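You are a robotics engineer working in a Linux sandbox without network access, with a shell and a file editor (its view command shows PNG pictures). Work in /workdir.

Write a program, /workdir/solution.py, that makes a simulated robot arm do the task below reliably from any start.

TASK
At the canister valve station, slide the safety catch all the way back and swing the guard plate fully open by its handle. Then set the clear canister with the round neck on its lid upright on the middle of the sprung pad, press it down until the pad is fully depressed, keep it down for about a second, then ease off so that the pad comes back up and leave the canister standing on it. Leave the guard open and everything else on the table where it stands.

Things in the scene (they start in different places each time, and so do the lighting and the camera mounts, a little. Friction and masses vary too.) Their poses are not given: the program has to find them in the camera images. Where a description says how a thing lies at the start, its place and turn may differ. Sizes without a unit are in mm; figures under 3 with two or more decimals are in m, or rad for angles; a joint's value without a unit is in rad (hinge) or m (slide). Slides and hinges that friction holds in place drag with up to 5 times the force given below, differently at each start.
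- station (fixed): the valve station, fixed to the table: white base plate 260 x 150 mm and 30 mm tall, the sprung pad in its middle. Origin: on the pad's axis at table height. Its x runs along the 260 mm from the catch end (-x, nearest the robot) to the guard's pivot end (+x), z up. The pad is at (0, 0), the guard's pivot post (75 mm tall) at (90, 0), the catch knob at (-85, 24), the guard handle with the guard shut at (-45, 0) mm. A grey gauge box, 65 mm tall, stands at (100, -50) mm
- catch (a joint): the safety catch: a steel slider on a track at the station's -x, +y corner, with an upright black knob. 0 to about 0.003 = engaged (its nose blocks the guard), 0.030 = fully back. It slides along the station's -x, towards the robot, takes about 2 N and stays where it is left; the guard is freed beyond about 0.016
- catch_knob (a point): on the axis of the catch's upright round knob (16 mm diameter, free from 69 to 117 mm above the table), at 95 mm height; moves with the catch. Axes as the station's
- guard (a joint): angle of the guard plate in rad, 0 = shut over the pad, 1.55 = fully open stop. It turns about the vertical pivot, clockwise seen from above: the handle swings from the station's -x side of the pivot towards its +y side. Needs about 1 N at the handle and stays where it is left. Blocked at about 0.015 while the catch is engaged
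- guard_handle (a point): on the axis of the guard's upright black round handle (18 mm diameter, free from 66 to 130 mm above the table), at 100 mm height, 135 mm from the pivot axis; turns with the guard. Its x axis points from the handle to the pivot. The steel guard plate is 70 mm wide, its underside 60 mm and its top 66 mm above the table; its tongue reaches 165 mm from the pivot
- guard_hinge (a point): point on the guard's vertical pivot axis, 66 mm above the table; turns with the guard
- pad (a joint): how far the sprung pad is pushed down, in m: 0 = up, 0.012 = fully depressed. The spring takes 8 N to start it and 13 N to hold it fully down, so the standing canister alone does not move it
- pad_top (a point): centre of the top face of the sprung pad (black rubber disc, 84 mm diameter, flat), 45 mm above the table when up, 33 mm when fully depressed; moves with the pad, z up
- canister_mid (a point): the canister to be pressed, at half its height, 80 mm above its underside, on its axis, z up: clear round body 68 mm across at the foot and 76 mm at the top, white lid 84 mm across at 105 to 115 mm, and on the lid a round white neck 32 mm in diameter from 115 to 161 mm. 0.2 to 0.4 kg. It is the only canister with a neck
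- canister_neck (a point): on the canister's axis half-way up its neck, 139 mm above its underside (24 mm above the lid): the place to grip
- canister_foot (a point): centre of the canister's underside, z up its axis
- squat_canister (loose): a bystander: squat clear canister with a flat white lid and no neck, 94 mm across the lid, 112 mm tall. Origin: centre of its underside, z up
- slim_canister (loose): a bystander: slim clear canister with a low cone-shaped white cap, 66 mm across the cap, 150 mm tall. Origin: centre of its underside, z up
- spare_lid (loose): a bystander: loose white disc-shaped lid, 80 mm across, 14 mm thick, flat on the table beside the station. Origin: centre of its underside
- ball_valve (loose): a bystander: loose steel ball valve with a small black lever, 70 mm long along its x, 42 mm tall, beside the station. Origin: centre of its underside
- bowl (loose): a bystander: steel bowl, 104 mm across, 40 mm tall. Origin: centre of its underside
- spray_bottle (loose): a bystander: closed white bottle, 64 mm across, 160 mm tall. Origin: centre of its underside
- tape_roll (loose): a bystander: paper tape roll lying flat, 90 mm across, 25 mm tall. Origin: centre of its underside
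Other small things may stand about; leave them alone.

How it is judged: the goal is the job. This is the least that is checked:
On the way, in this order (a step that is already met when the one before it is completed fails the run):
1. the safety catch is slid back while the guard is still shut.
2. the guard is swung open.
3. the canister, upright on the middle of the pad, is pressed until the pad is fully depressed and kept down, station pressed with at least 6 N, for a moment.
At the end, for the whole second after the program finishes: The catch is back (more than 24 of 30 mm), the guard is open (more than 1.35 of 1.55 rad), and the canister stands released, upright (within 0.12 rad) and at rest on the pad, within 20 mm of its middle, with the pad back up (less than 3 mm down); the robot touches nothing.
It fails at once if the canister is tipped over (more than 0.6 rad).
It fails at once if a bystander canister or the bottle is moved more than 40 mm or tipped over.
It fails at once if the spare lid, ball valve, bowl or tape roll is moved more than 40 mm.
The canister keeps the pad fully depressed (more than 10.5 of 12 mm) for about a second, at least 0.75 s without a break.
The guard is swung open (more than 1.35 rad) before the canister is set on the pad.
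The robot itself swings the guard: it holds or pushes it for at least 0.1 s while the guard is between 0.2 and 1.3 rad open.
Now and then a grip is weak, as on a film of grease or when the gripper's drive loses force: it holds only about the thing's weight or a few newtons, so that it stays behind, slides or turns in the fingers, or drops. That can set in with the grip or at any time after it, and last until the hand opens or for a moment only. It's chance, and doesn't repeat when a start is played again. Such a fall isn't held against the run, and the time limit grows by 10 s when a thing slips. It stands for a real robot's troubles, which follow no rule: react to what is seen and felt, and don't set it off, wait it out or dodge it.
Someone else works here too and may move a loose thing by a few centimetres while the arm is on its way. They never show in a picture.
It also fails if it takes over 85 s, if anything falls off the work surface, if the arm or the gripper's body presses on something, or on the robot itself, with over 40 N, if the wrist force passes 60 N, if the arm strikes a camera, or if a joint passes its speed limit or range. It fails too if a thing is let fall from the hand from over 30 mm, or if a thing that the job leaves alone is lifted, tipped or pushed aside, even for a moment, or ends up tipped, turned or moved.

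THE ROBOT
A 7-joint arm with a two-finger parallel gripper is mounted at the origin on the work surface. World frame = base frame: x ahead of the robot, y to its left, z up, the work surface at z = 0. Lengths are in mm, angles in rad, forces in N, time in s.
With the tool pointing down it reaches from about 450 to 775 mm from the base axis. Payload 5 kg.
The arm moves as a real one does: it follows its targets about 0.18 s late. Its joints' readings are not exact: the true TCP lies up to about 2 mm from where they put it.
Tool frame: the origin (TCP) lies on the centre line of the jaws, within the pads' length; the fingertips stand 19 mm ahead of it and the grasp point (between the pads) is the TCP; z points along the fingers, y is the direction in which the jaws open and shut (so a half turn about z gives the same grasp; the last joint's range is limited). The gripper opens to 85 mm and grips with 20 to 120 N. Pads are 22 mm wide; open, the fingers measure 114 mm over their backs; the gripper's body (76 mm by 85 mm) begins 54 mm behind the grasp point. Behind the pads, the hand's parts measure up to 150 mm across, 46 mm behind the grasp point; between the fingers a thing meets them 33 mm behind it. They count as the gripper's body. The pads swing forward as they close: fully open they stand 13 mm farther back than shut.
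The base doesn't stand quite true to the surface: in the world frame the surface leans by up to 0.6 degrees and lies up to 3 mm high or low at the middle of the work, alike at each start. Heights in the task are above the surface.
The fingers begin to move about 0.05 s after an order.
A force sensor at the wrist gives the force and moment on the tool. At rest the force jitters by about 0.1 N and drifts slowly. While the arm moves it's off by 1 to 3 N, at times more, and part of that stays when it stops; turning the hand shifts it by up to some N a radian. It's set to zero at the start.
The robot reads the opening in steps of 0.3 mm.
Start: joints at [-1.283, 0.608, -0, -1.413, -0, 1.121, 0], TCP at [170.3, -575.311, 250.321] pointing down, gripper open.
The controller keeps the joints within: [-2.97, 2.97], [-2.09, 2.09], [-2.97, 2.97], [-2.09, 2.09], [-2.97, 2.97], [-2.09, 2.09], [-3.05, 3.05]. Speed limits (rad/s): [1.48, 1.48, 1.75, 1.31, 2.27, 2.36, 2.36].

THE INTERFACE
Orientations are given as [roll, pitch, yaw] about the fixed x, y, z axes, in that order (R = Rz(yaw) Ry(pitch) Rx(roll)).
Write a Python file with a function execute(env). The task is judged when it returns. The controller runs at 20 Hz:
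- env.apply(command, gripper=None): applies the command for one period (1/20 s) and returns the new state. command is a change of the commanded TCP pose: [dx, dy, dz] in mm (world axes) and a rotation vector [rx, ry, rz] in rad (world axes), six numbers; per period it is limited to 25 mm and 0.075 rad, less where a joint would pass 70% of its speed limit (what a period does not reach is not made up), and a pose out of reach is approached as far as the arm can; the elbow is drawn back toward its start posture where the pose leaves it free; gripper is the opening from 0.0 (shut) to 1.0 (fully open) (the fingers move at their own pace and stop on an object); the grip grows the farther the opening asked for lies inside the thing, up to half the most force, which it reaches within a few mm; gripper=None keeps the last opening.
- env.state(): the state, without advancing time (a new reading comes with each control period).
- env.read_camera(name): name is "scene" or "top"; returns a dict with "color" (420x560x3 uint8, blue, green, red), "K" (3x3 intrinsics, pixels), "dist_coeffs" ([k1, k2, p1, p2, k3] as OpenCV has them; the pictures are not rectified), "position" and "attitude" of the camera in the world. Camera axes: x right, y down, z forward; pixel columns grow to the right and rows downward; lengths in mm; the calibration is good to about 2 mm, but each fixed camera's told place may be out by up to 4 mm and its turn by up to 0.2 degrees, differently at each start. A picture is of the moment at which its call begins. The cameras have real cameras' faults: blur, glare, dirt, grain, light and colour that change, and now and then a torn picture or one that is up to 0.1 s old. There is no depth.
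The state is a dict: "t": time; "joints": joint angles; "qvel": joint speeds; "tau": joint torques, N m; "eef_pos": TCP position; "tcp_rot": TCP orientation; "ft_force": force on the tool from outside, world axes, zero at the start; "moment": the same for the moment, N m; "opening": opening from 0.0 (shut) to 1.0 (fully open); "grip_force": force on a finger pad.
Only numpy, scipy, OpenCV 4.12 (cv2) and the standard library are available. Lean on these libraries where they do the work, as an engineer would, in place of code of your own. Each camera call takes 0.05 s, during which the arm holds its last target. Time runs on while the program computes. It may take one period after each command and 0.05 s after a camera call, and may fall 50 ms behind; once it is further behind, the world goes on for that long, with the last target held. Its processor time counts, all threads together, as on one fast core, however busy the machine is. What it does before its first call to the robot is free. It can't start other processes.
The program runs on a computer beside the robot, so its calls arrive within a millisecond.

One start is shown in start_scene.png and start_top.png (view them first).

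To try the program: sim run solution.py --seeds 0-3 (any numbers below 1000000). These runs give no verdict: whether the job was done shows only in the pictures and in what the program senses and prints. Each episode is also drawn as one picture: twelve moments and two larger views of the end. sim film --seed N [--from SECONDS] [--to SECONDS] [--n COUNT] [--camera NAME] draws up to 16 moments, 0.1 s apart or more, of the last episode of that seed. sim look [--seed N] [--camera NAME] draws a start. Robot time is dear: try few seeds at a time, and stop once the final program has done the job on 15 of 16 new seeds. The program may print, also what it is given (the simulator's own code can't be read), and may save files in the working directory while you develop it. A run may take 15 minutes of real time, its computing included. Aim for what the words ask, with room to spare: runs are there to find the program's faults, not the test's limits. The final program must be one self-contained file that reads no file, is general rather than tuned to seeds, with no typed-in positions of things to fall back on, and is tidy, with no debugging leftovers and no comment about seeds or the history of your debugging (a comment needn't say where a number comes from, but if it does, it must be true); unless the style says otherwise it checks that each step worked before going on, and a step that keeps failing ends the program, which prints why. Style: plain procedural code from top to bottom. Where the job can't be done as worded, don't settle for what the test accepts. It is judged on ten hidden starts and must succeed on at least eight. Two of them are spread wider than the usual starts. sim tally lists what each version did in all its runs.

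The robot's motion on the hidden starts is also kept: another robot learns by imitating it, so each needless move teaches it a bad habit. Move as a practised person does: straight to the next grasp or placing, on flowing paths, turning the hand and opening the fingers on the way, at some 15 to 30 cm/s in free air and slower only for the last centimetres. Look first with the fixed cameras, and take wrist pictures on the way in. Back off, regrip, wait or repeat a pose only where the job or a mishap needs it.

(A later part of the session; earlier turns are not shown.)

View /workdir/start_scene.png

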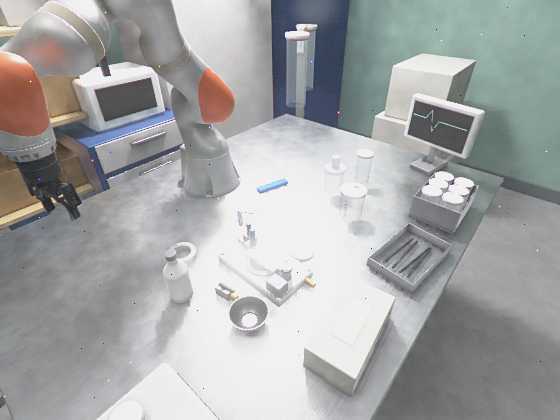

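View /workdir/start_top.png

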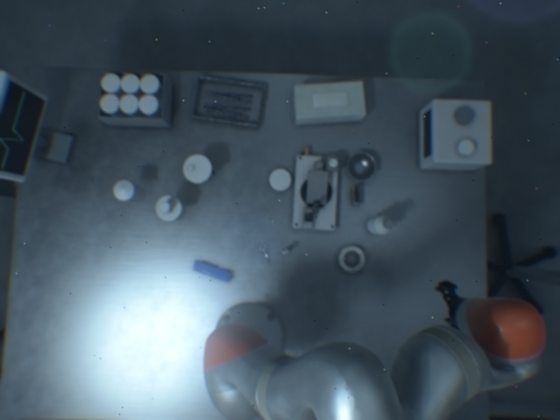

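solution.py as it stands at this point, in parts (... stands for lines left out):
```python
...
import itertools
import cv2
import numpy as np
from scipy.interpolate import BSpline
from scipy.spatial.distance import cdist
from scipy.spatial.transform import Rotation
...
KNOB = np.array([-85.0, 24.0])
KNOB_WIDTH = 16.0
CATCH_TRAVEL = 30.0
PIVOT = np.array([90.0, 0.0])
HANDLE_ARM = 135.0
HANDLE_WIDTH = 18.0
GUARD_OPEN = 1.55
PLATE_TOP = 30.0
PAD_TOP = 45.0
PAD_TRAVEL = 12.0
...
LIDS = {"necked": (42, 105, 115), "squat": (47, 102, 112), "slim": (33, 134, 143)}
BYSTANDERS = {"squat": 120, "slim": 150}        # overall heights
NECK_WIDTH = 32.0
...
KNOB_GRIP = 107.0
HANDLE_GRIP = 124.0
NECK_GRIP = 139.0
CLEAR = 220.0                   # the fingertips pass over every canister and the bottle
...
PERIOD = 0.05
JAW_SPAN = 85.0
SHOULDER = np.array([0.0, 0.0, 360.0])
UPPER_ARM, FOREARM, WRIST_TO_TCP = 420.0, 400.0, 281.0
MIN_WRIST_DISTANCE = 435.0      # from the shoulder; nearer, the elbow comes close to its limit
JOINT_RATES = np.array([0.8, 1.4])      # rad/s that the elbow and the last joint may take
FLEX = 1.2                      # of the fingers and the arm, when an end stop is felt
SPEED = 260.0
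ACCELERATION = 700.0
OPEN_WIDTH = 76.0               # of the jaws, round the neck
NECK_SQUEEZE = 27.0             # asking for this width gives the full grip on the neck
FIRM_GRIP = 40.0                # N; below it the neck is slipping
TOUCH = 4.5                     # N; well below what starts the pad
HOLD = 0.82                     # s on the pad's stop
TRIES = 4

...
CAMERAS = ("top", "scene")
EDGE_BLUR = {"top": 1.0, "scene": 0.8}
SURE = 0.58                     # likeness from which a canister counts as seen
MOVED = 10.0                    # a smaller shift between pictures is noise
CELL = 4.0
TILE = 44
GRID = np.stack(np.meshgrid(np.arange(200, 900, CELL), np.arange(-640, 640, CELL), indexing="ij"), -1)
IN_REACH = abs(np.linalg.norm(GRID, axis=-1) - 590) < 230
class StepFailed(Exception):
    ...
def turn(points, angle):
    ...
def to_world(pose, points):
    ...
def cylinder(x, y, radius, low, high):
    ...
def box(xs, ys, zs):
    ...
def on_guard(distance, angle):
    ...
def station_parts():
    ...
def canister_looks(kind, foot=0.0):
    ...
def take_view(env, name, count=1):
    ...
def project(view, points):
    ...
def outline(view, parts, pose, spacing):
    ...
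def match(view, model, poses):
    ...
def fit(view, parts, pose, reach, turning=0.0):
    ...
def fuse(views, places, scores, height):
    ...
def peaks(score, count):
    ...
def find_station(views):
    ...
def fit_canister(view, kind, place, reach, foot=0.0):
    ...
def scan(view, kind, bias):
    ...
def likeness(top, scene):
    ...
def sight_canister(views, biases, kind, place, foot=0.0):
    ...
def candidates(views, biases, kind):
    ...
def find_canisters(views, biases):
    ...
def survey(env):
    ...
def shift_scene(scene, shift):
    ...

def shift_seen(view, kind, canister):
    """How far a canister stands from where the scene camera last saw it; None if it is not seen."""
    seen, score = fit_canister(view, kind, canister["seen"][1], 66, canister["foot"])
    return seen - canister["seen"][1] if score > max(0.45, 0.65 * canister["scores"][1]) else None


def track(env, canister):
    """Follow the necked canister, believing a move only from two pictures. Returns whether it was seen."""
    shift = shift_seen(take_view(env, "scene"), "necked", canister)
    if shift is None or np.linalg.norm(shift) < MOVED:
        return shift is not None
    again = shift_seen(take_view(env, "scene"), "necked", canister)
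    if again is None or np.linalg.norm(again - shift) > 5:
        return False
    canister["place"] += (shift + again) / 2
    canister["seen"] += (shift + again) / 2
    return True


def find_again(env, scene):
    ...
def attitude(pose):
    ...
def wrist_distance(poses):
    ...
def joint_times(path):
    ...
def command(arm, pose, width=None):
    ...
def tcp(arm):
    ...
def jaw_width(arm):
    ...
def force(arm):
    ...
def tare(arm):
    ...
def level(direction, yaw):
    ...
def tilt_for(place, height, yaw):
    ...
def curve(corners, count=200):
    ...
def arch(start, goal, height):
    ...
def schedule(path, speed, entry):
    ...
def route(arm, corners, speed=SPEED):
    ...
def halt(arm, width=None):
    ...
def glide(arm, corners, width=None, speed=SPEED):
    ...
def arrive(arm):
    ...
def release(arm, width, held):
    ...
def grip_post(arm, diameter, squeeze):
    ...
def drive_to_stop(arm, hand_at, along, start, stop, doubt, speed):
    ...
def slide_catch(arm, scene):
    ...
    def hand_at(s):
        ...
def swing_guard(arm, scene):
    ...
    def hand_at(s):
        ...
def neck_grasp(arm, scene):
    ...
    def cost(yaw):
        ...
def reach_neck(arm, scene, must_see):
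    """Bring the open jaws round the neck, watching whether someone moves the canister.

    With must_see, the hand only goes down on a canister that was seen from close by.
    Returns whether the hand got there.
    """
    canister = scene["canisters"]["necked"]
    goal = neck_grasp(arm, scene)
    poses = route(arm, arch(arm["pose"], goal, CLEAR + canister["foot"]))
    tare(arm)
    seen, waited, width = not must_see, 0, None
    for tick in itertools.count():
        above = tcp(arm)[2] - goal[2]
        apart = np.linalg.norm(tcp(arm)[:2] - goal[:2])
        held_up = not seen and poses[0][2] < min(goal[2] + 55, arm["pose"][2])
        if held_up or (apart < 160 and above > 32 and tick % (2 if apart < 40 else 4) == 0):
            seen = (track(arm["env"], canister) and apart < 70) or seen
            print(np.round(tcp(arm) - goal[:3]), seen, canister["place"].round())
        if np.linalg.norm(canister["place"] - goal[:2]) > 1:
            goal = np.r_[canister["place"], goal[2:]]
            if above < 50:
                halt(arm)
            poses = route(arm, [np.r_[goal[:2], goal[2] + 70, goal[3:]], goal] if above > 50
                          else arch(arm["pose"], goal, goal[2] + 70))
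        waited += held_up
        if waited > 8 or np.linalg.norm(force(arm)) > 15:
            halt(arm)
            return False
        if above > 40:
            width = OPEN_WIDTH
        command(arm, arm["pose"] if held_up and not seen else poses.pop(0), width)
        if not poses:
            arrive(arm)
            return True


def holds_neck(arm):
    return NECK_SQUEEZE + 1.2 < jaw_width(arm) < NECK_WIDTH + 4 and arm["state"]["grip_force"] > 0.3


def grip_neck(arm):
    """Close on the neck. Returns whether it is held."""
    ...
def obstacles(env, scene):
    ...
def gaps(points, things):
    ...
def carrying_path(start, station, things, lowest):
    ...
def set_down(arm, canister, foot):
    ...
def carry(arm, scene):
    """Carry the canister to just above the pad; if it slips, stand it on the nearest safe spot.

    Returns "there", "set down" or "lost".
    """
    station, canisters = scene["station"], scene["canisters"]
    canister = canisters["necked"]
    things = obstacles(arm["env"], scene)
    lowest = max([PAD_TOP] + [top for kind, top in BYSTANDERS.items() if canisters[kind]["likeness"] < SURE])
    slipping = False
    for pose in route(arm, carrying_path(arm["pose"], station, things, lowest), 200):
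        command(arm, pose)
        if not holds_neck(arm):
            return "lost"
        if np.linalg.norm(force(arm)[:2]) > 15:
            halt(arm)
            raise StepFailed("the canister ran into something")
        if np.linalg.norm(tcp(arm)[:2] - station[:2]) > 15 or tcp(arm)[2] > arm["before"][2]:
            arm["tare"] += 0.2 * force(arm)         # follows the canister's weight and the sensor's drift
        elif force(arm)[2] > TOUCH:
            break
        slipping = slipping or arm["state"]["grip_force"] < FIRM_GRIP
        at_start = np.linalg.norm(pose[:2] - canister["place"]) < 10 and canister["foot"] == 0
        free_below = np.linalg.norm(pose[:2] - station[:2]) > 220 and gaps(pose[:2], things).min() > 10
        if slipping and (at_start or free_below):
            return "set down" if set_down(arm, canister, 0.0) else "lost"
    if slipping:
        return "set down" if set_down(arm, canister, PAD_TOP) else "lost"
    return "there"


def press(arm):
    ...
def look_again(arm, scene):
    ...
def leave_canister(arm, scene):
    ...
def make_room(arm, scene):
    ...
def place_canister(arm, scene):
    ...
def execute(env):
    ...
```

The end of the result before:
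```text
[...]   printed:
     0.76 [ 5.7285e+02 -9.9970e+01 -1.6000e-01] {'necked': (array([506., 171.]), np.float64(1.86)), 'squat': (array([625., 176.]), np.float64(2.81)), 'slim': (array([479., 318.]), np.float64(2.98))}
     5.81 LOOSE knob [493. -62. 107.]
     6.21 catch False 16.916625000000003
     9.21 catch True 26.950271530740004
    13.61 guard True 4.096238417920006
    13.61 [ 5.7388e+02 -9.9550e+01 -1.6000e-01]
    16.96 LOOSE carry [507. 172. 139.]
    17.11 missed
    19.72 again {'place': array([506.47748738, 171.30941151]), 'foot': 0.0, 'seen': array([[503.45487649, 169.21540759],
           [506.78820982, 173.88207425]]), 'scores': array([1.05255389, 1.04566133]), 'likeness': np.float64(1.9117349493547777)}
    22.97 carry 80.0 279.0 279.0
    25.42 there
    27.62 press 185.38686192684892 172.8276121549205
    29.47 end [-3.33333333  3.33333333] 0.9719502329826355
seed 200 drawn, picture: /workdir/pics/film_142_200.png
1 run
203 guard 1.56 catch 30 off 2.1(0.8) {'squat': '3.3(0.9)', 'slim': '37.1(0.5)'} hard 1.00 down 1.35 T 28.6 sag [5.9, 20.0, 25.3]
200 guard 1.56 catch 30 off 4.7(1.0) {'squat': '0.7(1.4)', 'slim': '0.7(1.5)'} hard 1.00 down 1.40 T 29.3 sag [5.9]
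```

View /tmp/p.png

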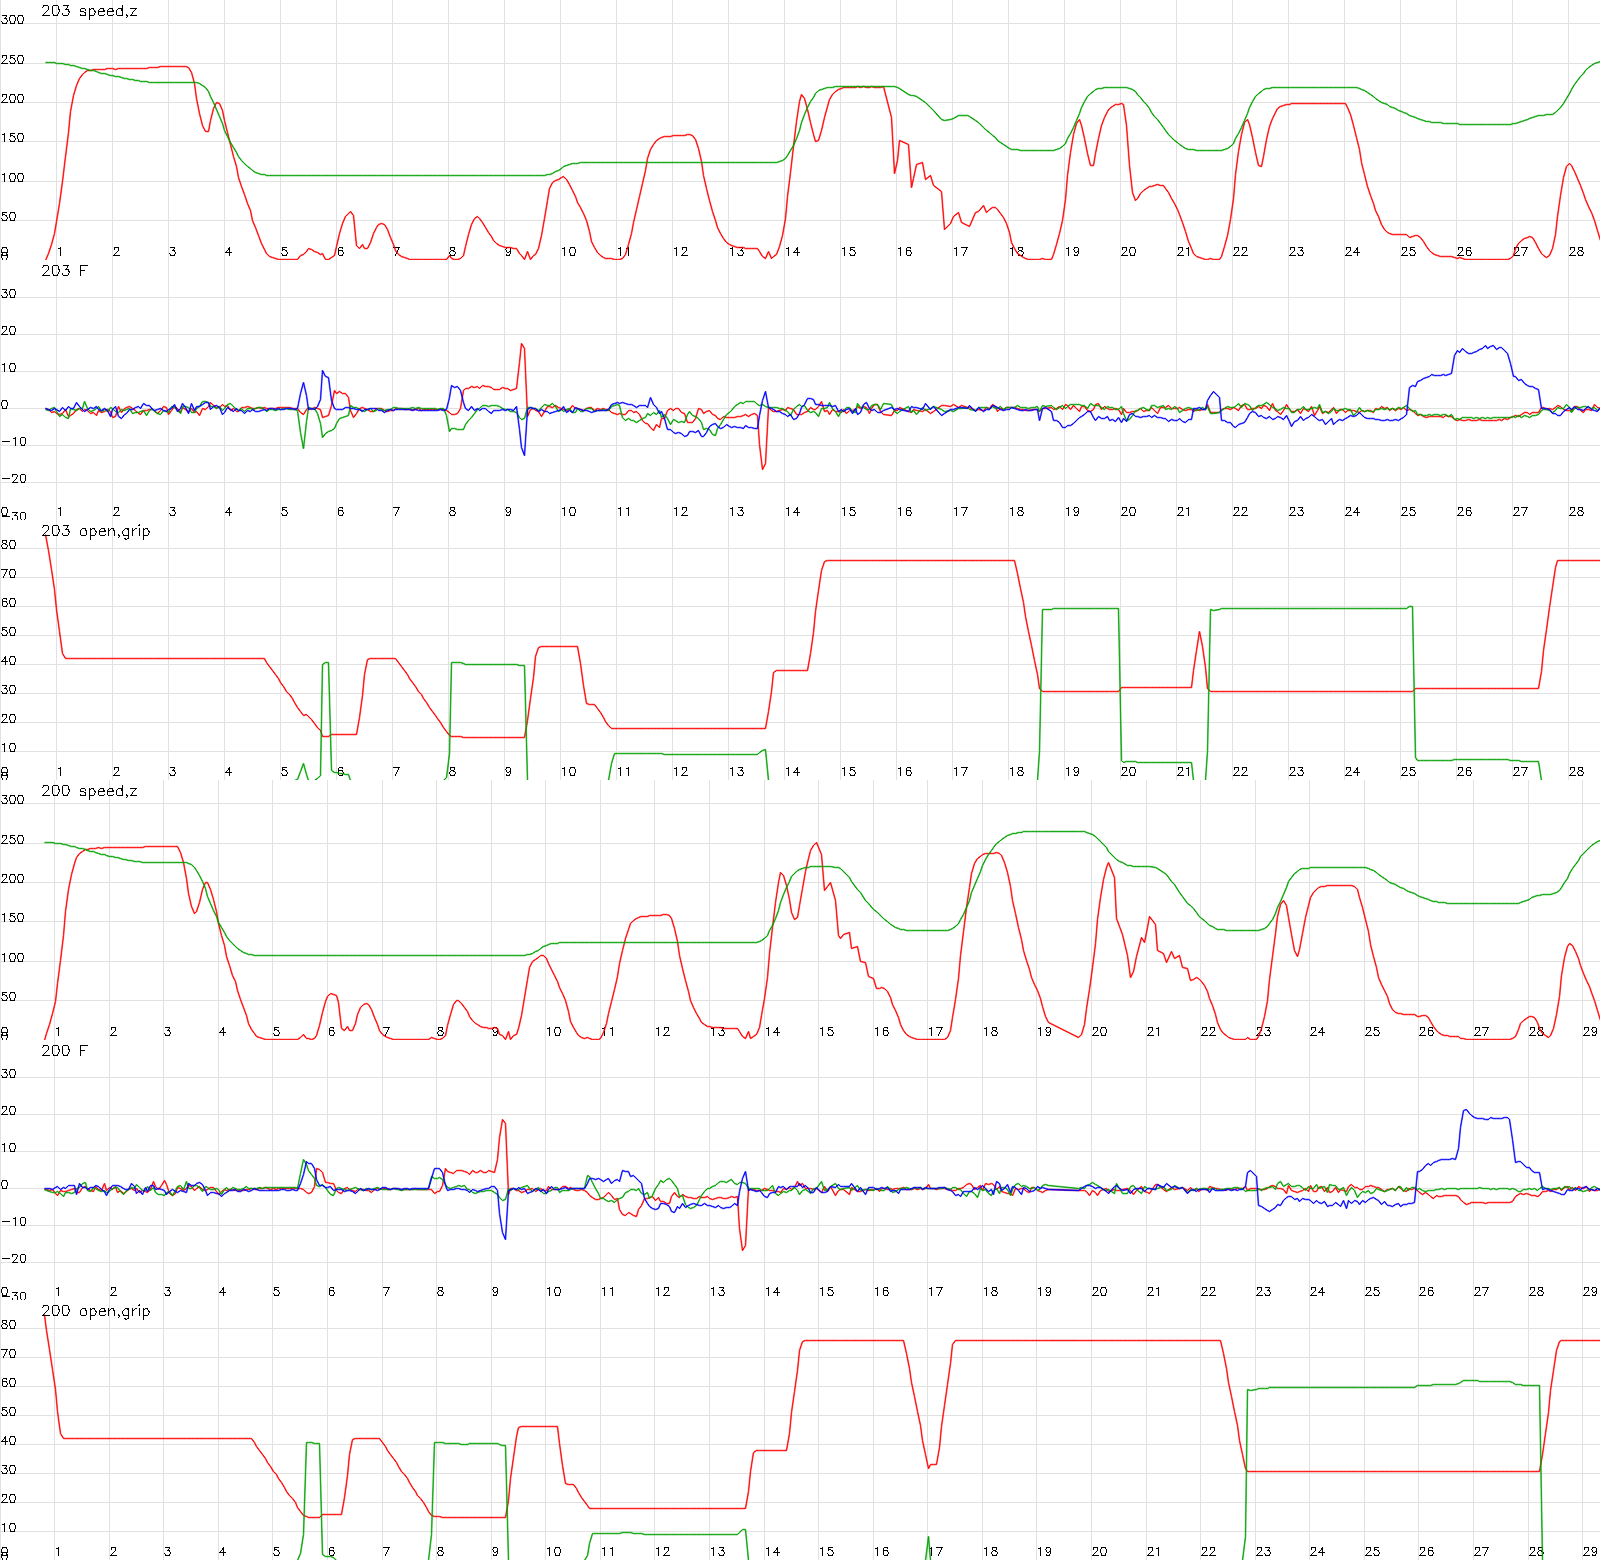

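```bash
cd /workdir; export OMP_NUM_THREADS=1 OPENBLAS_NUM_THREADS=1; python3 - <<'E'
import pickle,numpy as np,solution as S
np.set_printoptions(precision=1,suppress=True,linewidth=200)
class Env:
    def __init__(s,shots): s.q=list(shots)
    def read_camera(s,n): return s.q.pop(0)[2]
for seed,tm in((2,12.3),(3,12.5),(95,4.2),(55,14.0),(78,12.9),(203,16.5),(205,12.5)):
    rows,shots=pickle.load(open('logs/s%s.pkl'%seed,'rb'));sc=S.survey(Env(shots));c=sc['canisters']['necked']
    t=np.array([r[2]['t'] for r in rows]);P=np.array([r[2]['eef_pos'] for r in rows]);p=np.array([np.interp(tm,t,x) for x in P.T])-[*c['place'],139]
    print(seed,p,'d3 %.0f'%np.linalg.norm(p),'score0 %.2f'%c['scores'][1])
    for ts,n,sh in shots[6:]:
        if abs(ts-tm)<2.8 and n=='scene':
            a,b=S.fit_canister(S.take_view(Env([(0,0,sh)]),'scene'),'necked',c['seen'][1],66)
            print('    %.2f above %.0f'%(ts,np.interp(ts,t,P[:,2])-139),a-c['seen'][1],'%.2f'%b)
R=pickle.load(open('/tmp/R.pkl','rb'))
class E2:
    def __init__(s,d,gain): s.d=d;s.g=gain;s.i=0
    def read_camera(s,n):
        s.i+=1;c=dict(s.d[n][s.i%3]);c['color']=np.clip(c['color']*s.g[n=='scene'],0,245).astype(np.uint8);return c
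for gain in((1,1),(1,1.5),(1.4,1.4)):
  bad=[];low=[]
  for s in range(120):
    d=pickle.load(open('data/s%03d.pkl'%s,'rb'))
    try: sc=S.survey(E2(d,gain))
    except S.StepFailed as e: bad.append((s,str(e)));continue
    if np.linalg.norm(sc['station'][:2]-R[s][0][:2])>6: bad.append((s,'station'))
    for k,c in sc['canisters'].items():
        e=np.linalg.norm(c['place']-R[s][2][k][1])
        if e>(7 if k=='necked' else 15) or (s in(37,87) and k=='slim'): bad.append((s,k,round(e),c['place'].round(),c['scores'].round(2).tolist(),round(c['likeness'],2)))
        elif c['likeness']<.75: low.append((s,k,round(float(c['likeness']),2)))
  print(gain,*bad,sep='\n  ');print('  low',low)
E
```

```text
2 [ -7.4 -17.9  69.1] d3 72 score0 0.92
    11.61 above 81 [ 1.  -0.3] 0.77
    11.81 above 81 [ 0.3 -1. ] 0.72
    12.01 above 81 [ 0.7 -0.3] 0.92
    12.21 above 76 [0.3 0.3] 0.98
    12.41 above 59 [17.  -8.7] 0.81
    12.46 above 54 [17.  -8.7] 0.78
    12.66 above 42 [17.  -9.3] 0.81
    12.86 above 46 [17.  -8.7] 0.79
    13.06 above 39 [17.  -8.7] 0.81
    14.26 above 0 [ 15.7 -10.7] 0.33
3 [  23.7 -208.5   81. ] d3 225 score0 0.98
    12.89 above 81 [-13.7  24. ] 0.77
    12.94 above 81 [-14.   23.7] 0.80
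    13.19 above 79 [-13.3  24. ] 0.97
    13.39 above 71 [-13.3  23.7] 0.97
    13.49 above 64 [-13.3  24. ] 1.01
    13.64 above 55 [-13.3  23.7] 0.94
    13.79 above 44 [-12.7  23.7] 0.93
    13.94 above 33 [-13.7  23.3] 0.81
    15.09 above 0 [-10.7  25.7] 0.61
95 [-49.6 -97.4  81.1] d3 136 score0 1.00
    4.00 above 81 [-0.3  0.3] 0.93
    4.25 above 81 [  6.3 -32.7] 0.91
    4.30 above 81 [  6. -33.] 0.91
    4.55 above 77 [  5.7 -32.7] 0.93
    4.70 above 65 [  6. -33.] 0.94
    4.85 above 50 [  5.7 -32.7] 0.94
    5.00 above 37 [  6. -33.] 0.90
55 [ 76.1 -62.4  81. ] d3 127 score0 0.80
    13.82 above 81 [-1. -2.] 0.51
    14.07 above 81 [ 8.  17.7] 0.65
    14.12 above 81 [ 7.7 18.3] 0.65
    14.38 above 78 [ 8.  17.7] 0.72
    14.53 above 69 [ 8.3 17.7] 0.72
    14.68 above 57 [ 8.  17.7] 0.75
    14.82 above 44 [ 8.3 18. ] 0.73
    14.97 above 32 [ 8.3 18. ] 0.71
    16.12 above 0 [ 5.3 15.3] 0.44
78 [ 117.8 -149.6   80.9] d3 207 score0 0.81
    13.10 above 81 [ -7.3 -18.3] 0.55
    13.15 above 81 [-16.   -5.7] 0.58
    13.40 above 81 [ -8.7 -21. ] 0.74
    13.45 above 81 [ -8.7 -20.3] 0.75
    13.70 above 78 [ -8.7 -19.7] 0.78
    13.85 above 70 [ -8.7 -19.7] 0.78
    14.00 above 58 [ -8.7 -20.3] 0.75
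    14.15 above 45 [ -8.3 -20.3] 0.70
    14.30 above 33 [ -8.3 -20.3] 0.63
    15.45 above 0 [-11.3 -27.3] 0.42
203 [  9.  -26.2  62.1] d3 68 score0 0.91
    15.77 above 81 [ 4.7 -9.7] 0.64
    15.82 above 81 [  4.7 -10. ] 0.62
    16.07 above 78 [ 5.3 -9.7] 0.67
    16.12 above 76 [-0.7  0.7] 0.70
    16.37 above 68 [0.  1.7] 0.74
    16.52 above 61 [0.  1.7] 0.73
    16.67 above 50 [-12.   21.3] 0.73
    16.72 above 47 [-12.3  22. ] 0.73
    16.87 above 38 [-12.7  21.7] 0.71
    17.02 above 41 [-12.3  22. ] 0.70
    17.17 above 45 [-12.3  22. ] 0.71
    17.32 above 43 [-12.   21.3] 0.70
    17.47 above 35 [-12.7  21.7] 0.65
    18.67 above 0 [-11.   23.7] 0.42
205 [ 41.7 -83.8  81.1] d3 124 score0 1.03
    12.32 above 81 [0.  0.3] 0.71
    12.57 above 81 [ -3.  -20.3] 0.99
    12.62 above 81 [ -3.  -20.3] 0.99
    12.78 above 80 [ -2.  -21.7] 1.00
    12.93 above 74 [ -3.  -20.3] 1.00
    13.07 above 61 [ -2.  -21.7] 0.97
    13.22 above 46 [ -2.3 -21.7] 0.91
    13.38 above 33 [ -2.3 -22.3] 0.80
    14.53 above 0 [ -1.7 -22.3] 0.60
(1, 1)
  (37, 'slim', 420, array([459., 360.]), [0.21, 0.87], np.float64(1.02))
  (87, 'slim', 0, array([ 406., -439.]), [0.09, 0.98], np.float64(1.05))
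  low []
(1, 1.5)
  (13, 'slim', 844, array([ 447., -443.]), [0.07, 0.88], np.float64(0.92))
  (17, 'squat', 306, array([259., 572.]), [0.11, 0.45], np.float64(0.51))
  (17, 'slim', 430, array([363., 592.]), [0.06, 0.52], np.float64(0.56))
  (24, 'slim', 256, array([641., 498.]), [0.16, 0.87], np.float64(0.98))
  (37, 'slim', 370, array([ 433., -416.]), [-0.02, 0.93], np.float64(0.91))
  (71, 'squat', 672, array([ 627., -415.]), [-0.12, 0.76], np.float64(0.68))
  (77, 'squat', 172, array([435., 241.]), [0.33, 0.48], np.float64(0.65))
  (77, 'slim', 808, array([ 441., -461.]), [0.01, 0.9], np.float64(0.9))
  (78, 'slim', 263, array([646., 510.]), [0.1, 0.92], np.float64(1.0))
  (87, 'slim', 1, array([ 406., -439.]), [0.06, 0.97], np.float64(1.02))
  (89, 'squat', 580, array([ 607., -299.]), [-0.01, 0.83], np.float64(0.83))
  (89, 'slim', 819, array([ 445., -440.]), [-0.01, 0.78], np.float64(0.77))
  (97, 'slim', 637, array([ 422., -451.]), [0.07, 1.04], np.float64(1.1))
  (118, 'slim', 782, array([ 392., -420.]), [0.05, 0.76], np.float64(0.79))
  low [(9, 'necked', 0.69), (48, 'necked', 0.69), (71, 'necked', 0.64), (71, 'slim', 0.62), (86, 'necked', 0.71)]
(1.4, 1.4)
  (9, 'slim', 631, array([ 376., -444.]), [0.02, 1.0], np.float64(1.02))
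  (17, 'slim', 601, array([ 403., -429.]), [0.2, 0.68], np.float64(0.81))
  (24, 'slim', 256, array([641., 498.]), [0.15, 0.87], np.float64(0.98))
  (37, 'slim', 363, array([ 437., -409.]), [-0.01, 0.91], np.float64(0.9))
  (71, 'squat', 672, array([ 627., -415.]), [-0.13, 0.82], np.float64(0.72))
  (77, 'slim', 808, array([ 441., -461.]), [-0.05, 0.94], np.float64(0.9))
  (78, 'slim', 724, array([ 420., -440.]), [0.01, 0.98], np.float64(0.98))
  (87, 'slim', 1, array([ 406., -439.]), [0.06, 0.98], np.float64(1.02))
  (89, 'slim', 819, array([ 445., -441.]), [-0.01, 0.83], np.float64(0.82))
  (116, 'slim', 795, array([ 398., -420.]), [0.11, 0.99], np.float64(1.07))
  (118, 'slim', 784, array([ 393., -422.]), [0.03, 0.83], np.float64(0.85))
  low [(9, 'necked', 0.7), (17, 'squat', 0.55), (48, 'necked', 0.72), (71, 'necked', 0.74), (86, 'necked', 0.72), (86, 'squat', 0.73), (118, 'squat', 0.65)]
```

```bash
cd /workdir; python3 - <<'E'
import re
s=open('solution.py').read()
def rep(a,b):
    global s
    assert s.count(a)==1,a
    s=s.replace(a,b)
def between(a,b,t):
    global s
    i=s.index(a);j=s.index(b);s=s[:i]+t+s[j:]
s=''.join(l for l in s.splitlines(True) if not (l.strip().startswith('print(') and 'Stopped' not in l))
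rep('''def track(env, canister):''','''def track(env, canister, least):''')
rep('''"""Follow the necked canister, believing a move only from two pictures. Returns whether it was seen."""''','''"""Follow moves of the necked canister beyond least, if two pictures agree. Returns whether it was seen."""''')
rep("np.linalg.norm(shift) < MOVED:\n        return shift","np.linalg.norm(shift) < least:\n        return shift")
between('    seen, waited, width = not must_see','def holds_neck','''    seen, waited, least, width = not must_see, 0, MOVED, None
    for tick in itertools.count():
        above = tcp(arm)[2] - goal[2]
        apart = np.linalg.norm(tcp(arm)[:2] - goal[:2])
        held_up = not seen and poses[0][2] < min(goal[2] + 55, arm["pose"][2])
        # Pictures come faster as the fingertips near the neck's top; farther off the hand hides it.
        if held_up or (apart < 110 and above > 34 and tick % (1 if apart < 30 and above < 66 else 3) == 0):
            seen = (track(arm["env"], canister, least) and apart < 70) or seen
        shift = np.r_[canister["place"] - goal[:2], 0, 0, 0]
        goal = goal + shift
        if np.linalg.norm(shift) >= MOVED:
            least = MOVED / 2
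            if above < 55:
                halt(arm)
            hover = goal + [0, 0, 70, 0, 0]
            poses = route(arm, arch(arm["pose"], goal, hover[2]) if above < 55 else [hover, goal])
        else:
            poses = [pose + shift * min(1, (i + 1) / min(5, len(poses))) for i, pose in enumerate(poses)]
        waited += held_up
        if waited > 8 or np.linalg.norm(force(arm)) > 15:
            halt(arm)
            return False
        if above > 40:
            width = OPEN_WIDTH
        command(arm, arm["pose"] if held_up and not seen else poses.pop(0), width)
        if not poses:
            arrive(arm)
            return True


''')
rep('''    lowest = max([PAD_TOP] + [top for kind, top in BYSTANDERS.items() if canisters[kind]["likeness"] < SURE])
''','''    # A bystander that one of the cameras could not make out may stand anywhere: go over its height.
    lowest = max([PAD_TOP] + [top for kind, top in BYSTANDERS.items() if canisters[kind]["scores"].min() < 0.2])
''')
rep("OPEN_WIDTH = 76.0","OPEN_WIDTH = 80.0")
open('solution.py','w').write(s)
E
awk 'length>118' solution.py; sed -n 1,75p solution.py; sed -n '/---- moving/,$p' solution.py
```

```text
        return np.r_[to_world(station, KNOB), KNOB_GRIP, station[2], tilt] + np.multiply.outer(s, level([-1, 0], station[2]))
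    aside = np.r_[turn(arm["pose"][:2], 0.4), max(arm["pose"][2], CLEAR + PAD_TOP), arm["pose"][3] + 0.4, arm["pose"][4]]
"""Valve station: slide the catch back, swing the guard open, press the necked canister on the pad.

Lengths are in mm. A hand pose is (x, y, z, yaw, tilt): the tool points down, tilted about the
axis along which the jaws move. The pose of a thing is (x, y, yaw).
"""
import itertools

import cv2
import numpy as np
from scipy.interpolate import BSpline
from scipy.spatial.distance import cdist
from scipy.spatial.transform import Rotation

cv2.setNumThreads(1)

# The station, in its own frame
KNOB = np.array([-85.0, 24.0])
KNOB_WIDTH = 16.0
CATCH_TRAVEL = 30.0
PIVOT = np.array([90.0, 0.0])
HANDLE_ARM = 135.0
HANDLE_WIDTH = 18.0
GUARD_OPEN = 1.55
PLATE_TOP = 30.0
PAD_TOP = 45.0
PAD_TRAVEL = 12.0

# The canisters' lids: radius, underside, top
LIDS = {"necked": (42, 105, 115), "squat": (47, 102, 112), "slim": (33, 134, 143)}
BYSTANDERS = {"squat": 120, "slim": 150}        # overall heights
NECK_WIDTH = 32.0

# Heights of the TCP
KNOB_GRIP = 107.0
HANDLE_GRIP = 124.0
NECK_GRIP = 139.0
CLEAR = 220.0                   # the fingertips pass over every canister and the bottle

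# The robot
PERIOD = 0.05
JAW_SPAN = 85.0
SHOULDER = np.array([0.0, 0.0, 360.0])
UPPER_ARM, FOREARM, WRIST_TO_TCP = 420.0, 400.0, 281.0
MIN_WRIST_DISTANCE = 435.0      # from the shoulder; nearer, the elbow comes close to its limit
JOINT_RATES = np.array([0.8, 1.4])      # rad/s that the elbow and the last joint may take
FLEX = 1.2                      # of the fingers and the arm, when an end stop is felt
SPEED = 260.0
ACCELERATION = 700.0
OPEN_WIDTH = 80.0               # of the jaws, round the neck
NECK_SQUEEZE = 27.0             # asking for this width gives the full grip on the neck
FIRM_GRIP = 40.0                # N; below it the neck is slipping
TOUCH = 4.5                     # N; well below what starts the pad
HOLD = 0.82                     # s on the pad's stop
TRIES = 4

# The cameras, and the cells of the table that are searched in their pictures
CAMERAS = ("top", "scene")
EDGE_BLUR = {"top": 1.0, "scene": 0.8}
SURE = 0.58                     # likeness from which a canister counts as seen
MOVED = 10.0                    # a smaller shift between pictures is noise
CELL = 4.0
TILE = 44
GRID = np.stack(np.meshgrid(np.arange(200, 900, CELL), np.arange(-640, 640, CELL), indexing="ij"), -1)
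IN_REACH = abs(np.linalg.norm(GRID, axis=-1) - 590) < 230


class StepFailed(Exception):
    """A step could not be done; the message says why."""


# ------------------------------------------------------------------ shapes

def turn(points, angle):
    """Points (..., 2 or 3) turned about the vertical."""
    points = np.array(points, float)
# ------------------------------------------------------------------ moving

def attitude(pose):
    return Rotation.from_euler("xyz", [np.pi, pose[4], pose[3]])


def wrist_distance(poses):
    x, y, z, yaw, tilt = np.transpose(poses)
    lean = WRIST_TO_TCP * np.sin(tilt)
    wrist = np.stack([x + lean * np.cos(yaw), y + lean * np.sin(yaw), z + WRIST_TO_TCP * np.cos(tilt)], -1)
    return np.linalg.norm(wrist - SHOULDER, axis=-1)


def joint_times(path):
    """The least time that the elbow and the last joint need for each step of a path."""
    cos_elbow = (wrist_distance(path) ** 2 - UPPER_ARM ** 2 - FOREARM ** 2) / (2 * UPPER_ARM * FOREARM)
    angles = np.c_[np.arccos(np.clip(cos_elbow, -1, 0.99)), np.arctan2(path[:, 1], path[:, 0]) - path[:, 3]]
    return (abs(np.diff(angles, axis=0)) / JOINT_RATES).max(1)


def command(arm, pose, width=None):
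    """One period towards a hand pose, no farther than the controller takes it. Jaw width in mm."""
    step = pose - arm["pose"]
    excess = max(1, np.linalg.norm(step[:3]) / 20, np.linalg.norm(step[3:]) / 0.072,
                 joint_times(np.array([arm["pose"], pose]))[0] / (1.08 * PERIOD))
    pose = arm["pose"] + step / excess
    change = np.r_[step[:3] / excess, (attitude(pose) * attitude(arm["pose"]).inv()).as_rotvec()]
    arm["before"] = tcp(arm)
    arm["state"] = arm["env"].apply(change, None if width is None else width / JAW_SPAN)
    arm["pose"] = pose


def tcp(arm):
    return np.array(arm["state"]["eef_pos"], float)


def jaw_width(arm):
    return arm["state"]["opening"] * JAW_SPAN


def force(arm):
    """The force on the tool since the last tare."""
    return np.array(arm["state"]["ft_force"]) - arm["tare"]


def tare(arm):
    arm["tare"] = np.array(arm["state"]["ft_force"], float)


def level(direction, yaw):
    """A level direction, given in a frame with this yaw, as a change of the hand pose."""
    return np.r_[turn(direction, yaw), 0, 0, 0]


def tilt_for(place, height, yaw):
    """The least tilt with which the hand reaches a place close to the base."""
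    tilts = np.arange(0, 0.5, 0.01)
    distances = wrist_distance([[*place, height, yaw, tilt] for tilt in tilts])
    return tilts[np.minimum(distances, MIN_WRIST_DISTANCE).argmax()]


def curve(corners, count=200):
    """A smooth path from the first corner to the last that rounds off those between."""
    degree = min(2, len(corners) - 1)
    knots = np.r_[[0] * degree, np.linspace(0, 1, len(corners) - degree + 1), [1] * degree]
    return BSpline(knots, np.array(corners, float), degree)(np.linspace(0, 1, count))


def arch(start, goal, height):
    """Corners of a way that rises from start, crosses at this height and comes straight down on goal.

    A long way bends round the base, keeping off the tall things that stand near it.
    """
    middle = (start + goal) / 2
    start_radius, middle_radius, goal_radius = np.linalg.norm([start[:2], middle[:2], goal[:2]], axis=1)
    middle[:2] *= max(1, min(540, (start_radius + goal_radius) / 2) / middle_radius)
    share = min(0.8, 180 / (np.linalg.norm((goal - start)[:2]) + 1e-6))
    corners = np.array([start, start + share * (middle - start), middle, goal + share * (middle - goal), goal])
    corners[:, 2] = height
    return [*corners[2 if start[2] > height - 10 else 0:], goal]


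def schedule(path, speed, entry):
    """The path's poses, one per period, within the joints' speeds and slow over the last centimetres."""
    steps = np.diff(path, axis=0) * [1, 1, 1, 190, 300]
    lengths = np.linalg.norm(steps, axis=1) + 1e-6
    left = np.cumsum(lengths[::-1])[::-1]
    bend = np.linalg.norm(np.gradient(steps / lengths[:, None], axis=0), axis=1) / lengths
    limit = np.min([np.minimum(speed, 40 + 2.5 * left),
                    np.sqrt(ACCELERATION / (bend + 1e-6)),
                    lengths / (joint_times(path) + 1e-9)], axis=0)
    speeds = np.r_[min(entry, speed), limit[1:], 0]
    for i in range(len(lengths)):
        speeds[i + 1] = min(speeds[i + 1], np.sqrt(speeds[i] ** 2 + 2 * ACCELERATION * lengths[i]))
    for i in reversed(range(len(lengths))):
        speeds[i] = min(speeds[i], np.sqrt(speeds[i + 1] ** 2 + 2 * ACCELERATION * lengths[i]))
    times = np.r_[0, np.cumsum(2 * lengths / (speeds[:-1] + speeds[1:]))]
    ticks = np.linspace(0, times[-1], int(np.ceil(times[-1] / PERIOD)) + 1)[1:]
    return np.stack([np.interp(ticks, times, column) for column in path.T], -1)


def route(arm, corners, speed=SPEED):
    """Poses along the rounded corners, going on from the hand's target at its present speed."""
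    entry = np.linalg.norm(tcp(arm) - arm["before"]) / PERIOD
    return list(schedule(curve([arm["pose"], *corners]), speed, entry))


def halt(arm, width=None):
    """Stop where the hand is, not where it was last sent."""
    here = np.r_[tcp(arm), arm["pose"][3:]]
    while not np.allclose(arm["pose"], here):
        command(arm, here, width)


def glide(arm, corners, width=None, speed=SPEED):
    """Move through free air."""
    tare(arm)
    for pose in route(arm, corners, speed):
        command(arm, pose, width)
        if np.linalg.norm(force(arm)) > 25:
            halt(arm)
            raise StepFailed("the hand ran into something")


def arrive(arm):
    """Let the lagging arm catch up with its target."""
    for _ in range(12):
        if np.linalg.norm(tcp(arm) - arm["pose"][:3]) < 2:
            return
        command(arm, arm["pose"])
    goal = arm["pose"].copy()
    arm["pose"][:3] = tcp(arm)
    glide(arm, [goal])


def release(arm, width, held):
    """Open the jaws; returns once they are clear of the thing that they held."""
    for _ in range(20):
        command(arm, arm["pose"], width)
        if jaw_width(arm) > held + 10:
            return
    raise StepFailed("the gripper does not open")


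# ------------------------------------------------------------------ catch and guard

def grip_post(arm, diameter, squeeze):
    """Close on an upright post, centring the hand on it by touch. Returns whether it is held."""
    arrive(arm)
    tare(arm)
    across = level([0, 1], arm["pose"][3])
    width, side = jaw_width(arm), 0.0
    while width > diameter + 0.5 and abs(side) < 2.5:
        width -= 1.4
        command(arm, arm["pose"], width)
        side = force(arm) @ across[:3]
    off = max(jaw_width(arm) - diameter + 0.3, 0) / 2 if abs(side) >= 2.5 else 0.0
    goal = arm["pose"] + across * np.sign(side) * off
    for _ in range(20):
        off = abs((goal[:3] - tcp(arm)) @ across[:3])
        if off < 0.6:
            break
        command(arm, goal, diameter + 2 * off - 1)
    for _ in range(3):
        command(arm, goal, diameter - squeeze)
    return abs(jaw_width(arm) - diameter) < 3 and arm["state"]["grip_force"] > 0.5


def drive_to_stop(arm, hand_at, along, start, stop, doubt, speed):
    """Drive a held post from start to its end stop (mm along its way), yielding sideways.

    hand_at(s) is the hand pose at s; along is the way of travel in the hand's yaw frame; the stop may
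    come as much as doubt early. Returns whether the stop was felt, and the s that the hand came to.
    """
    s, pace = start, 0.0
    give = arm["pose"] - hand_at(start)
    reached, drags = start, []
    while reached < stop + 14:
        ahead = level(along, arm["state"]["tcp_rot"][2])
        aside = level([-along[1], along[0]], arm["state"]["tcp_rot"][2])
        drag = -force(arm) @ ahead[:3]
        drags.append(drag)
        if arm["state"]["grip_force"] < 0.3 and reached > start + 5:
            break
        near = reached > stop - doubt - 8
        if drag > 20 or (near and len(drags) > 8 and drag > max(np.median(drags[-12:-2]) + 6, 8)):
            halt(arm)
            return near, reached
        pace = min(speed, pace + 0.5 * ACCELERATION * PERIOD, 15 + 4 * max(stop - doubt - s, 0))
        s += pace * PERIOD
        give += aside * np.clip(0.025 * force(arm) @ aside[:3], -0.6, 0.6)
        command(arm, hand_at(s) + give)
        behind = np.linspace(max(start, s - 40), s, 161)
        reached = behind[np.linalg.norm(hand_at(behind)[:, :3] + give[:3] - tcp(arm), axis=1).argmin()]
    halt(arm)
    return False, reached


def slide_catch(arm, scene):
    station = scene["station"]
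    tilt = tilt_for(to_world(station, KNOB - [CATCH_TRAVEL + 10, 0]), KNOB_GRIP, station[2])

    def hand_at(s):
        return np.r_[to_world(station, KNOB), KNOB_GRIP, station[2], tilt] + np.multiply.outer(s, level([-1, 0], station[2]))

    glide(arm, arch(arm["pose"], hand_at(0.0), CLEAR + 5), KNOB_WIDTH + 26)
    at, doubt = 0.0, 3.0
    for _ in range(TRIES):
        if grip_post(arm, KNOB_WIDTH, 2.0):
            across = turn([0, 1], station[2])
            shift_scene(scene, across * ((arm["pose"] - hand_at(at))[:2] @ across))
            done, reached = drive_to_stop(arm, hand_at, [-1, 0], at, CATCH_TRAVEL, doubt, 70)
            if done:
                return
            at, doubt = np.clip(reached - 17, -8, CATCH_TRAVEL), 9.0    # a knob that slid out is just past the pads
        else:
            at = max(at - 8, -8)
        release(arm, KNOB_WIDTH + 26, KNOB_WIDTH)
        glide(arm, [hand_at(at)])
    raise StepFailed("the catch does not go back to its stop")


def swing_guard(arm, scene):
    station = scene["station"]
    tilt = tilt_for(to_world(station, on_guard(HANDLE_ARM, 0)), HANDLE_GRIP, station[2])
    stop = GUARD_OPEN * HANDLE_ARM

    def hand_at(s):
        yaw = station[2] - np.asarray(s) / HANDLE_ARM
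        x, y = to_world(station, PIVOT)
        return np.stack(np.broadcast_arrays(x - HANDLE_ARM * np.cos(yaw), y - HANDLE_ARM * np.sin(yaw),
                                            HANDLE_GRIP, yaw, tilt), -1)

    # The knob leaves the open jaws at one side and the handle comes in at the other.
    release(arm, 46, KNOB_WIDTH)
    goal = hand_at(0.0)
    step = level([22, 0], station[2])
    for pose in route(arm, [arm["pose"] + step, goal - 1.5 * step, goal], 180):
        near = np.linalg.norm(tcp(arm) - goal[:3]) < 20
        command(arm, pose, HANDLE_WIDTH + 8 if near else 46)
    at = 0.0
    for _ in range(TRIES):
        if grip_post(arm, HANDLE_WIDTH, 0.6):
            done, reached = drive_to_stop(arm, hand_at, [0, 1], at, stop, 6.0, 160)
            if done:
                if abs(jaw_width(arm) - HANDLE_WIDTH) < 2:
                    ahead = turn([1, 0], station[2])
                    shift_scene(scene, ahead * ((arm["pose"] - hand_at(stop))[:2] @ ahead - FLEX))
                return
            at = np.clip(reached - 5, 0, stop - 5)
        release(arm, HANDLE_WIDTH + 30, HANDLE_WIDTH)
        glide(arm, [hand_at(at)])
    raise StepFailed("the guard does not swing to its stop")


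# ------------------------------------------------------------------ canister

def neck_grasp(arm, scene):
    """The hand pose at the neck.

    The jaws forgive most along their own axis, so this lies roughly along the scene camera's line
    of sight. The hand turns little and keeps its fingers off the slim canister.
    """
    canister, slim = scene["canisters"]["necked"], scene["canisters"]["slim"]
    place, height = canister["place"], canister["foot"] + NECK_GRIP
    sight = place - scene["scene_camera"]
    sight /= np.linalg.norm(sight)

    def cost(yaw):
        jaws = turn([0, 1], yaw)
        room = min(np.linalg.norm(place + side * 45 * jaws - slim["place"]) for side in (-1, 1)) - 48
        return (abs(yaw - arm["pose"][3]) + 5 * max(0.7 - abs(jaws @ sight), 0)
                + 0.2 * max(25 - room, 0) + 10 * tilt_for(place, height, yaw))

    yaw = min(np.arctan2(place[1], place[0]) + np.arange(-2.2, 1.3, 0.1), key=cost)
    return np.r_[place, height, yaw, tilt_for(place, height, yaw)]


def reach_neck(arm, scene, must_see):
    """Bring the open jaws round the neck, watching whether someone moves the canister.

    With must_see, the hand only goes down on a canister that was seen from close by.
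    Returns whether the hand got there.
    """
    canister = scene["canisters"]["necked"]
    goal = neck_grasp(arm, scene)
    poses = route(arm, arch(arm["pose"], goal, CLEAR + canister["foot"]))
    tare(arm)
    seen, waited, least, width = not must_see, 0, MOVED, None
    for tick in itertools.count():
        above = tcp(arm)[2] - goal[2]
        apart = np.linalg.norm(tcp(arm)[:2] - goal[:2])
        held_up = not seen and poses[0][2] < min(goal[2] + 55, arm["pose"][2])
        # Pictures come faster as the fingertips near the neck's top; farther off the hand hides it.
        if held_up or (apart < 110 and above > 34 and tick % (1 if apart < 30 and above < 66 else 3) == 0):
            seen = (track(arm["env"], canister, least) and apart < 70) or seen
        shift = np.r_[canister["place"] - goal[:2], 0, 0, 0]
        goal = goal + shift
        if np.linalg.norm(shift) >= MOVED:
            least = MOVED / 2
            if above < 55:
                halt(arm)
            hover = goal + [0, 0, 70, 0, 0]
            poses = route(arm, arch(arm["pose"], goal, hover[2]) if above < 55 else [hover, goal])
        else:
            poses = [pose + shift * min(1, (i + 1) / min(5, len(poses))) for i, pose in enumerate(poses)]
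        waited += held_up
        if waited > 8 or np.linalg.norm(force(arm)) > 15:
            halt(arm)
            return False
        if above > 40:
            width = OPEN_WIDTH
        command(arm, arm["pose"] if held_up and not seen else poses.pop(0), width)
        if not poses:
            arrive(arm)
            return True


def holds_neck(arm):
    return NECK_SQUEEZE + 1.2 < jaw_width(arm) < NECK_WIDTH + 4 and arm["state"]["grip_force"] > 0.3


def grip_neck(arm):
    """Close on the neck. Returns whether it is held."""
    for width in np.arange(jaw_width(arm) - 5, NECK_SQUEEZE, -5.0):
        command(arm, arm["pose"], width)
    for _ in range(3):
        command(arm, arm["pose"], NECK_SQUEEZE)
    return holds_neck(arm)


def obstacles(env, scene):
    """Places, radii and heights of what stands in a carried canister's way."""
    station, canisters = scene["station"], scene["canisters"]
    fixed = [(KNOB - [CATCH_TRAVEL, 0], 20, 117), (on_guard(HANDLE_ARM, GUARD_OPEN), 9, 130),
             (on_guard(155, GUARD_OPEN), 12, 66), (on_guard(125, GUARD_OPEN) - [27, 0], 10, 66),
             (KNOB + [5, 0], 20, 55), ([100, -50], 30, 65)]
    fixed += [(on_guard(distance, GUARD_OPEN), 35, 75) for distance in (0, 35, 70, 100)]
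    things = [(to_world(station, place), radius, top) for place, radius, top in fixed]
    view = take_view(env, "scene")
    for kind, top in BYSTANDERS.items():
        canister, radius = canisters[kind], LIDS[kind][0]
        things.append((canister["place"], radius, top))
        shift = shift_seen(view, kind, canister)
        if shift is not None:
            things.append((canister["place"] + shift, radius, top))
    return tuple(map(np.array, zip(*things)))


def gaps(points, things):
    """Room between a canister at each point and each thing."""
    places, radii, _ = things
    return np.linalg.norm(points[..., None, :] - places, axis=-1) - radii - LIDS["necked"][0]


def carrying_path(start, station, things, lowest):
    """Corners of a short way to just above the pad. It keeps low, so that a slip does no harm."""
    pad = station[:2]
    if np.linalg.norm(pad - start[:2]) < 45:
        return arch(start, np.r_[pad, PAD_TOP + NECK_GRIP + 12, start[3:]], PAD_TOP + NECK_GRIP + 25)
    vias = [start[:2] + turn([distance, 0], angle)
            for distance in (40, 100, 160, 220) for angle in np.arange(0, 2 * np.pi, 0.25)]
    gates = to_world(station, [[-15, 100], [-45, 120], [-15, 170], [-70, 170]])
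    ways = np.array([[start[:2], via, gate, pad] for via in vias for gate in gates])
    lines = curve(ways.swapaxes(0, 1), 41)
    room = gaps(lines, things)
    tight = room.min(0) < np.clip(np.minimum(room[0], room[-1]) - 3, 5, 25)
    feet = np.maximum(lowest, (tight * things[2]).max(-1)) + 25
    radii = np.linalg.norm(lines, axis=-1)
    strain = np.maximum(np.minimum(420, radii[0]) - radii.min(0), radii.max(0) - np.maximum(690, radii[0]))
    lengths = np.linalg.norm(np.diff(lines, axis=0), axis=-1).sum(0)
    best = (lengths + 3 * feet + 20 * strain.clip(0)).argmin()
    line = lines[:, best]
    along = np.r_[0, np.cumsum(np.linalg.norm(np.diff(line, axis=0), axis=1))]
    spots = np.linspace(0, along[-1], int(along[-1] / 55) + 2)
    corners = [[*(np.interp(spot, along, c) for c in line.T), feet[best] + NECK_GRIP, *start[3:]] for spot in spots]
    return [*corners, [*pad, PAD_TOP + NECK_GRIP + 12, *start[3:]]]


def set_down(arm, canister, foot):
    """Stand the canister on the surface under the hand. Returns whether it is still between the jaws."""
    command(arm, np.r_[arm["pose"][:2], tcp(arm)[2], arm["pose"][3:]])
    goal = np.r_[arm["pose"][:2], foot + NECK_GRIP, arm["pose"][3:]]
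    canister.update(seen=canister["seen"] + goal[:2] - canister["place"], place=goal[:2].copy(), foot=foot)
    width = NECK_SQUEEZE
    for pose in route(arm, [goal], 100):
        if tcp(arm)[2] < goal[2] + 30:
            width = NECK_WIDTH - 0.4        # loosely, so that a neck that slid down can slide back up
        elif not holds_neck(arm):
            return False
        command(arm, pose, width)
        if force(arm)[2] > 25:
            return False
    arrive(arm)
    return True


def carry(arm, scene):
    """Carry the canister to just above the pad; if it slips, stand it on the nearest safe spot.

    Returns "there", "set down" or "lost".
    """
    station, canisters = scene["station"], scene["canisters"]
    canister = canisters["necked"]
    things = obstacles(arm["env"], scene)
    # A bystander that one of the cameras could not make out may stand anywhere: go over its height.
    lowest = max([PAD_TOP] + [top for kind, top in BYSTANDERS.items() if canisters[kind]["scores"].min() < 0.2])
    slipping = False
    for pose in route(arm, carrying_path(arm["pose"], station, things, lowest), 200):
        command(arm, pose)
        if not holds_neck(arm):
            return "lost"
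        if np.linalg.norm(force(arm)[:2]) > 15:
            halt(arm)
            raise StepFailed("the canister ran into something")
        if np.linalg.norm(tcp(arm)[:2] - station[:2]) > 15 or tcp(arm)[2] > arm["before"][2]:
            arm["tare"] += 0.2 * force(arm)         # follows the canister's weight and the sensor's drift
        elif force(arm)[2] > TOUCH:
            break
        slipping = slipping or arm["state"]["grip_force"] < FIRM_GRIP
        at_start = np.linalg.norm(pose[:2] - canister["place"]) < 10 and canister["foot"] == 0
        free_below = np.linalg.norm(pose[:2] - station[:2]) > 220 and gaps(pose[:2], things).min() > 10
        if slipping and (at_start or free_below):
            return "set down" if set_down(arm, canister, 0.0) else "lost"
    if slipping:
        return "set down" if set_down(arm, canister, PAD_TOP) else "lost"
    return "there"


def press(arm):
    """Lower the canister onto the pad, hold the pad down for a second and let it come up again.

    Returns whether that was done. The pad's spring takes 13 N at most, so more means it is on its stop.
    """
    down = np.array([0, 0, -1.0, 0, 0])
    expected = PAD_TOP + NECK_GRIP
    while force(arm)[2] < TOUCH:
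        if tcp(arm)[2] < expected - 15 or not holds_neck(arm):
            return False
        command(arm, arm["pose"] + down * 32 * PERIOD)
    touch = arm["before"][2]
    creep_from = max(touch, expected + 1) - PAD_TRAVEL + 1
    held = 0.0
    for _ in range(120):
        push = force(arm)[2]
        on_stop = push > (14 if held else 17)
        if not on_stop:
            step = np.clip(arm["pose"][2] - creep_from, 0.2, 1.5)
        elif held:
            step = np.clip(0.005 * (23 - push), -0.2, 0.1)
        else:
            step = arm["pose"][2] - tcp(arm)[2] + 0.6
        command(arm, arm["pose"] + down * step)
        held = held + PERIOD if on_stop else 0.0
        if held > HOLD:
            break
    bottom = tcp(arm)[2]
    glide(arm, [np.r_[arm["pose"][:2], bottom + PAD_TRAVEL, arm["pose"][3:]]], speed=35)
    arrive(arm)
    return held > HOLD and touch - bottom > PAD_TRAVEL - 4


def look_again(arm, scene):
    """Take the hand out of both cameras' way and find the canister anew."""
    halt(arm, OPEN_WIDTH)
    release(arm, OPEN_WIDTH, NECK_WIDTH)
    aside = np.r_[turn(arm["pose"][:2], 0.4), max(arm["pose"][2], CLEAR + PAD_TOP), arm["pose"][3] + 0.4, arm["pose"][4]]
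    glide(arm, [np.r_[arm["pose"][:2], aside[2], arm["pose"][3:]], aside])
    arrive(arm)
    find_again(arm["env"], scene)


def leave_canister(arm, scene):
    """Let go and withdraw. Returns whether the canister is seen standing on the middle of the pad."""
    release(arm, OPEN_WIDTH, NECK_WIDTH)
    glide(arm, [arm["pose"] + [0, 0, 70, 0, 0]])
    arrive(arm)
    middle = scene["station"][:2] + scene["biases"][1]
    seen, score = fit_canister(take_view(arm["env"], "scene", 3), "necked", middle, 18, PAD_TOP)
    return score > 0.35 and np.linalg.norm(seen - middle) < 13


def make_room(arm, scene):
    """If the necked canister stands where the guard or the hand on it will sweep, stand it aside."""
    station, canisters = scene["station"], scene["canisters"]
    sweep = to_world(station, [on_guard(HANDLE_ARM, angle) for angle in np.linspace(0, GUARD_OPEN, 30)])
    others = np.array([canisters[kind]["place"] for kind in BYSTANDERS])
    for attempt in range(TRIES):
        start = canisters["necked"]["place"]
        if cdist([start], sweep).min() > 84:
            return
        if not (reach_neck(arm, scene, must_see=attempt == 0) and grip_neck(arm)):
            look_again(arm, scene)
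            continue
        start = arm["pose"][:2]
        spots = GRID[IN_REACH & (np.linalg.norm(GRID - start, axis=-1) < 200)]
        spots = spots[(cdist(spots, sweep).min(1) > 105) & (cdist(spots, [station[:2]])[:, 0] > 220)
                      & (np.minimum(cdist(spots, others), cdist((spots + start) / 2, others)).min(1) > 112)
                      & (np.linalg.norm(spots, axis=1) < np.linalg.norm(start) + 5)]
        if not len(spots):
            raise StepFailed("the canister is in the guard's way and there is no room to stand it aside")
        spot = np.r_[spots[cdist(spots, [start]).argmin()], NECK_GRIP + 8, arm["pose"][3:]]
        for pose in route(arm, arch(arm["pose"], spot, NECK_GRIP + 25), 120):
            if arm["state"]["grip_force"] < FIRM_GRIP:
                break
            command(arm, pose)
        tare(arm)
        if holds_neck(arm) and set_down(arm, canisters["necked"], 0.0):
            release(arm, NECK_WIDTH + 24, NECK_WIDTH)
        else:
            look_again(arm, scene)
    raise StepFailed("the canister could not be taken out of the guard's way")


def place_canister(arm, scene):
    release(arm, HANDLE_WIDTH + 20, HANDLE_WIDTH)
    outcome = None
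    for attempt in range(TRIES + 1):
        at_neck = outcome == "set down" or reach_neck(arm, scene, must_see=attempt == 0)
        tare(arm)
        outcome = carry(arm, scene) if at_neck and grip_neck(arm) else "missed"
        if outcome == "set down":
            release(arm, NECK_WIDTH + 20, NECK_WIDTH)
            continue
        pressed = outcome == "there" and press(arm)
        if pressed and leave_canister(arm, scene):
            return
        look_again(arm, scene)
        canister = scene["canisters"]["necked"]
        if pressed and canister["foot"] == PAD_TOP and np.linalg.norm(canister["place"] - scene["station"][:2]) < 13:
            return
    raise StepFailed("the canister could not be pressed and left on the pad")


def execute(env):
    state = env.state()
    arm = {"env": env, "state": state, "tare": np.zeros(3), "before": np.array(state["eef_pos"]),
           "pose": np.r_[state["eef_pos"], state["tcp_rot"][2], 0.0]}
    try:
        scene = survey(env)
        make_room(arm, scene)
        slide_catch(arm, scene)
        swing_guard(arm, scene)
        place_canister(arm, scene)
    except StepFailed as reason:
        print("Stopped:", reason)
```

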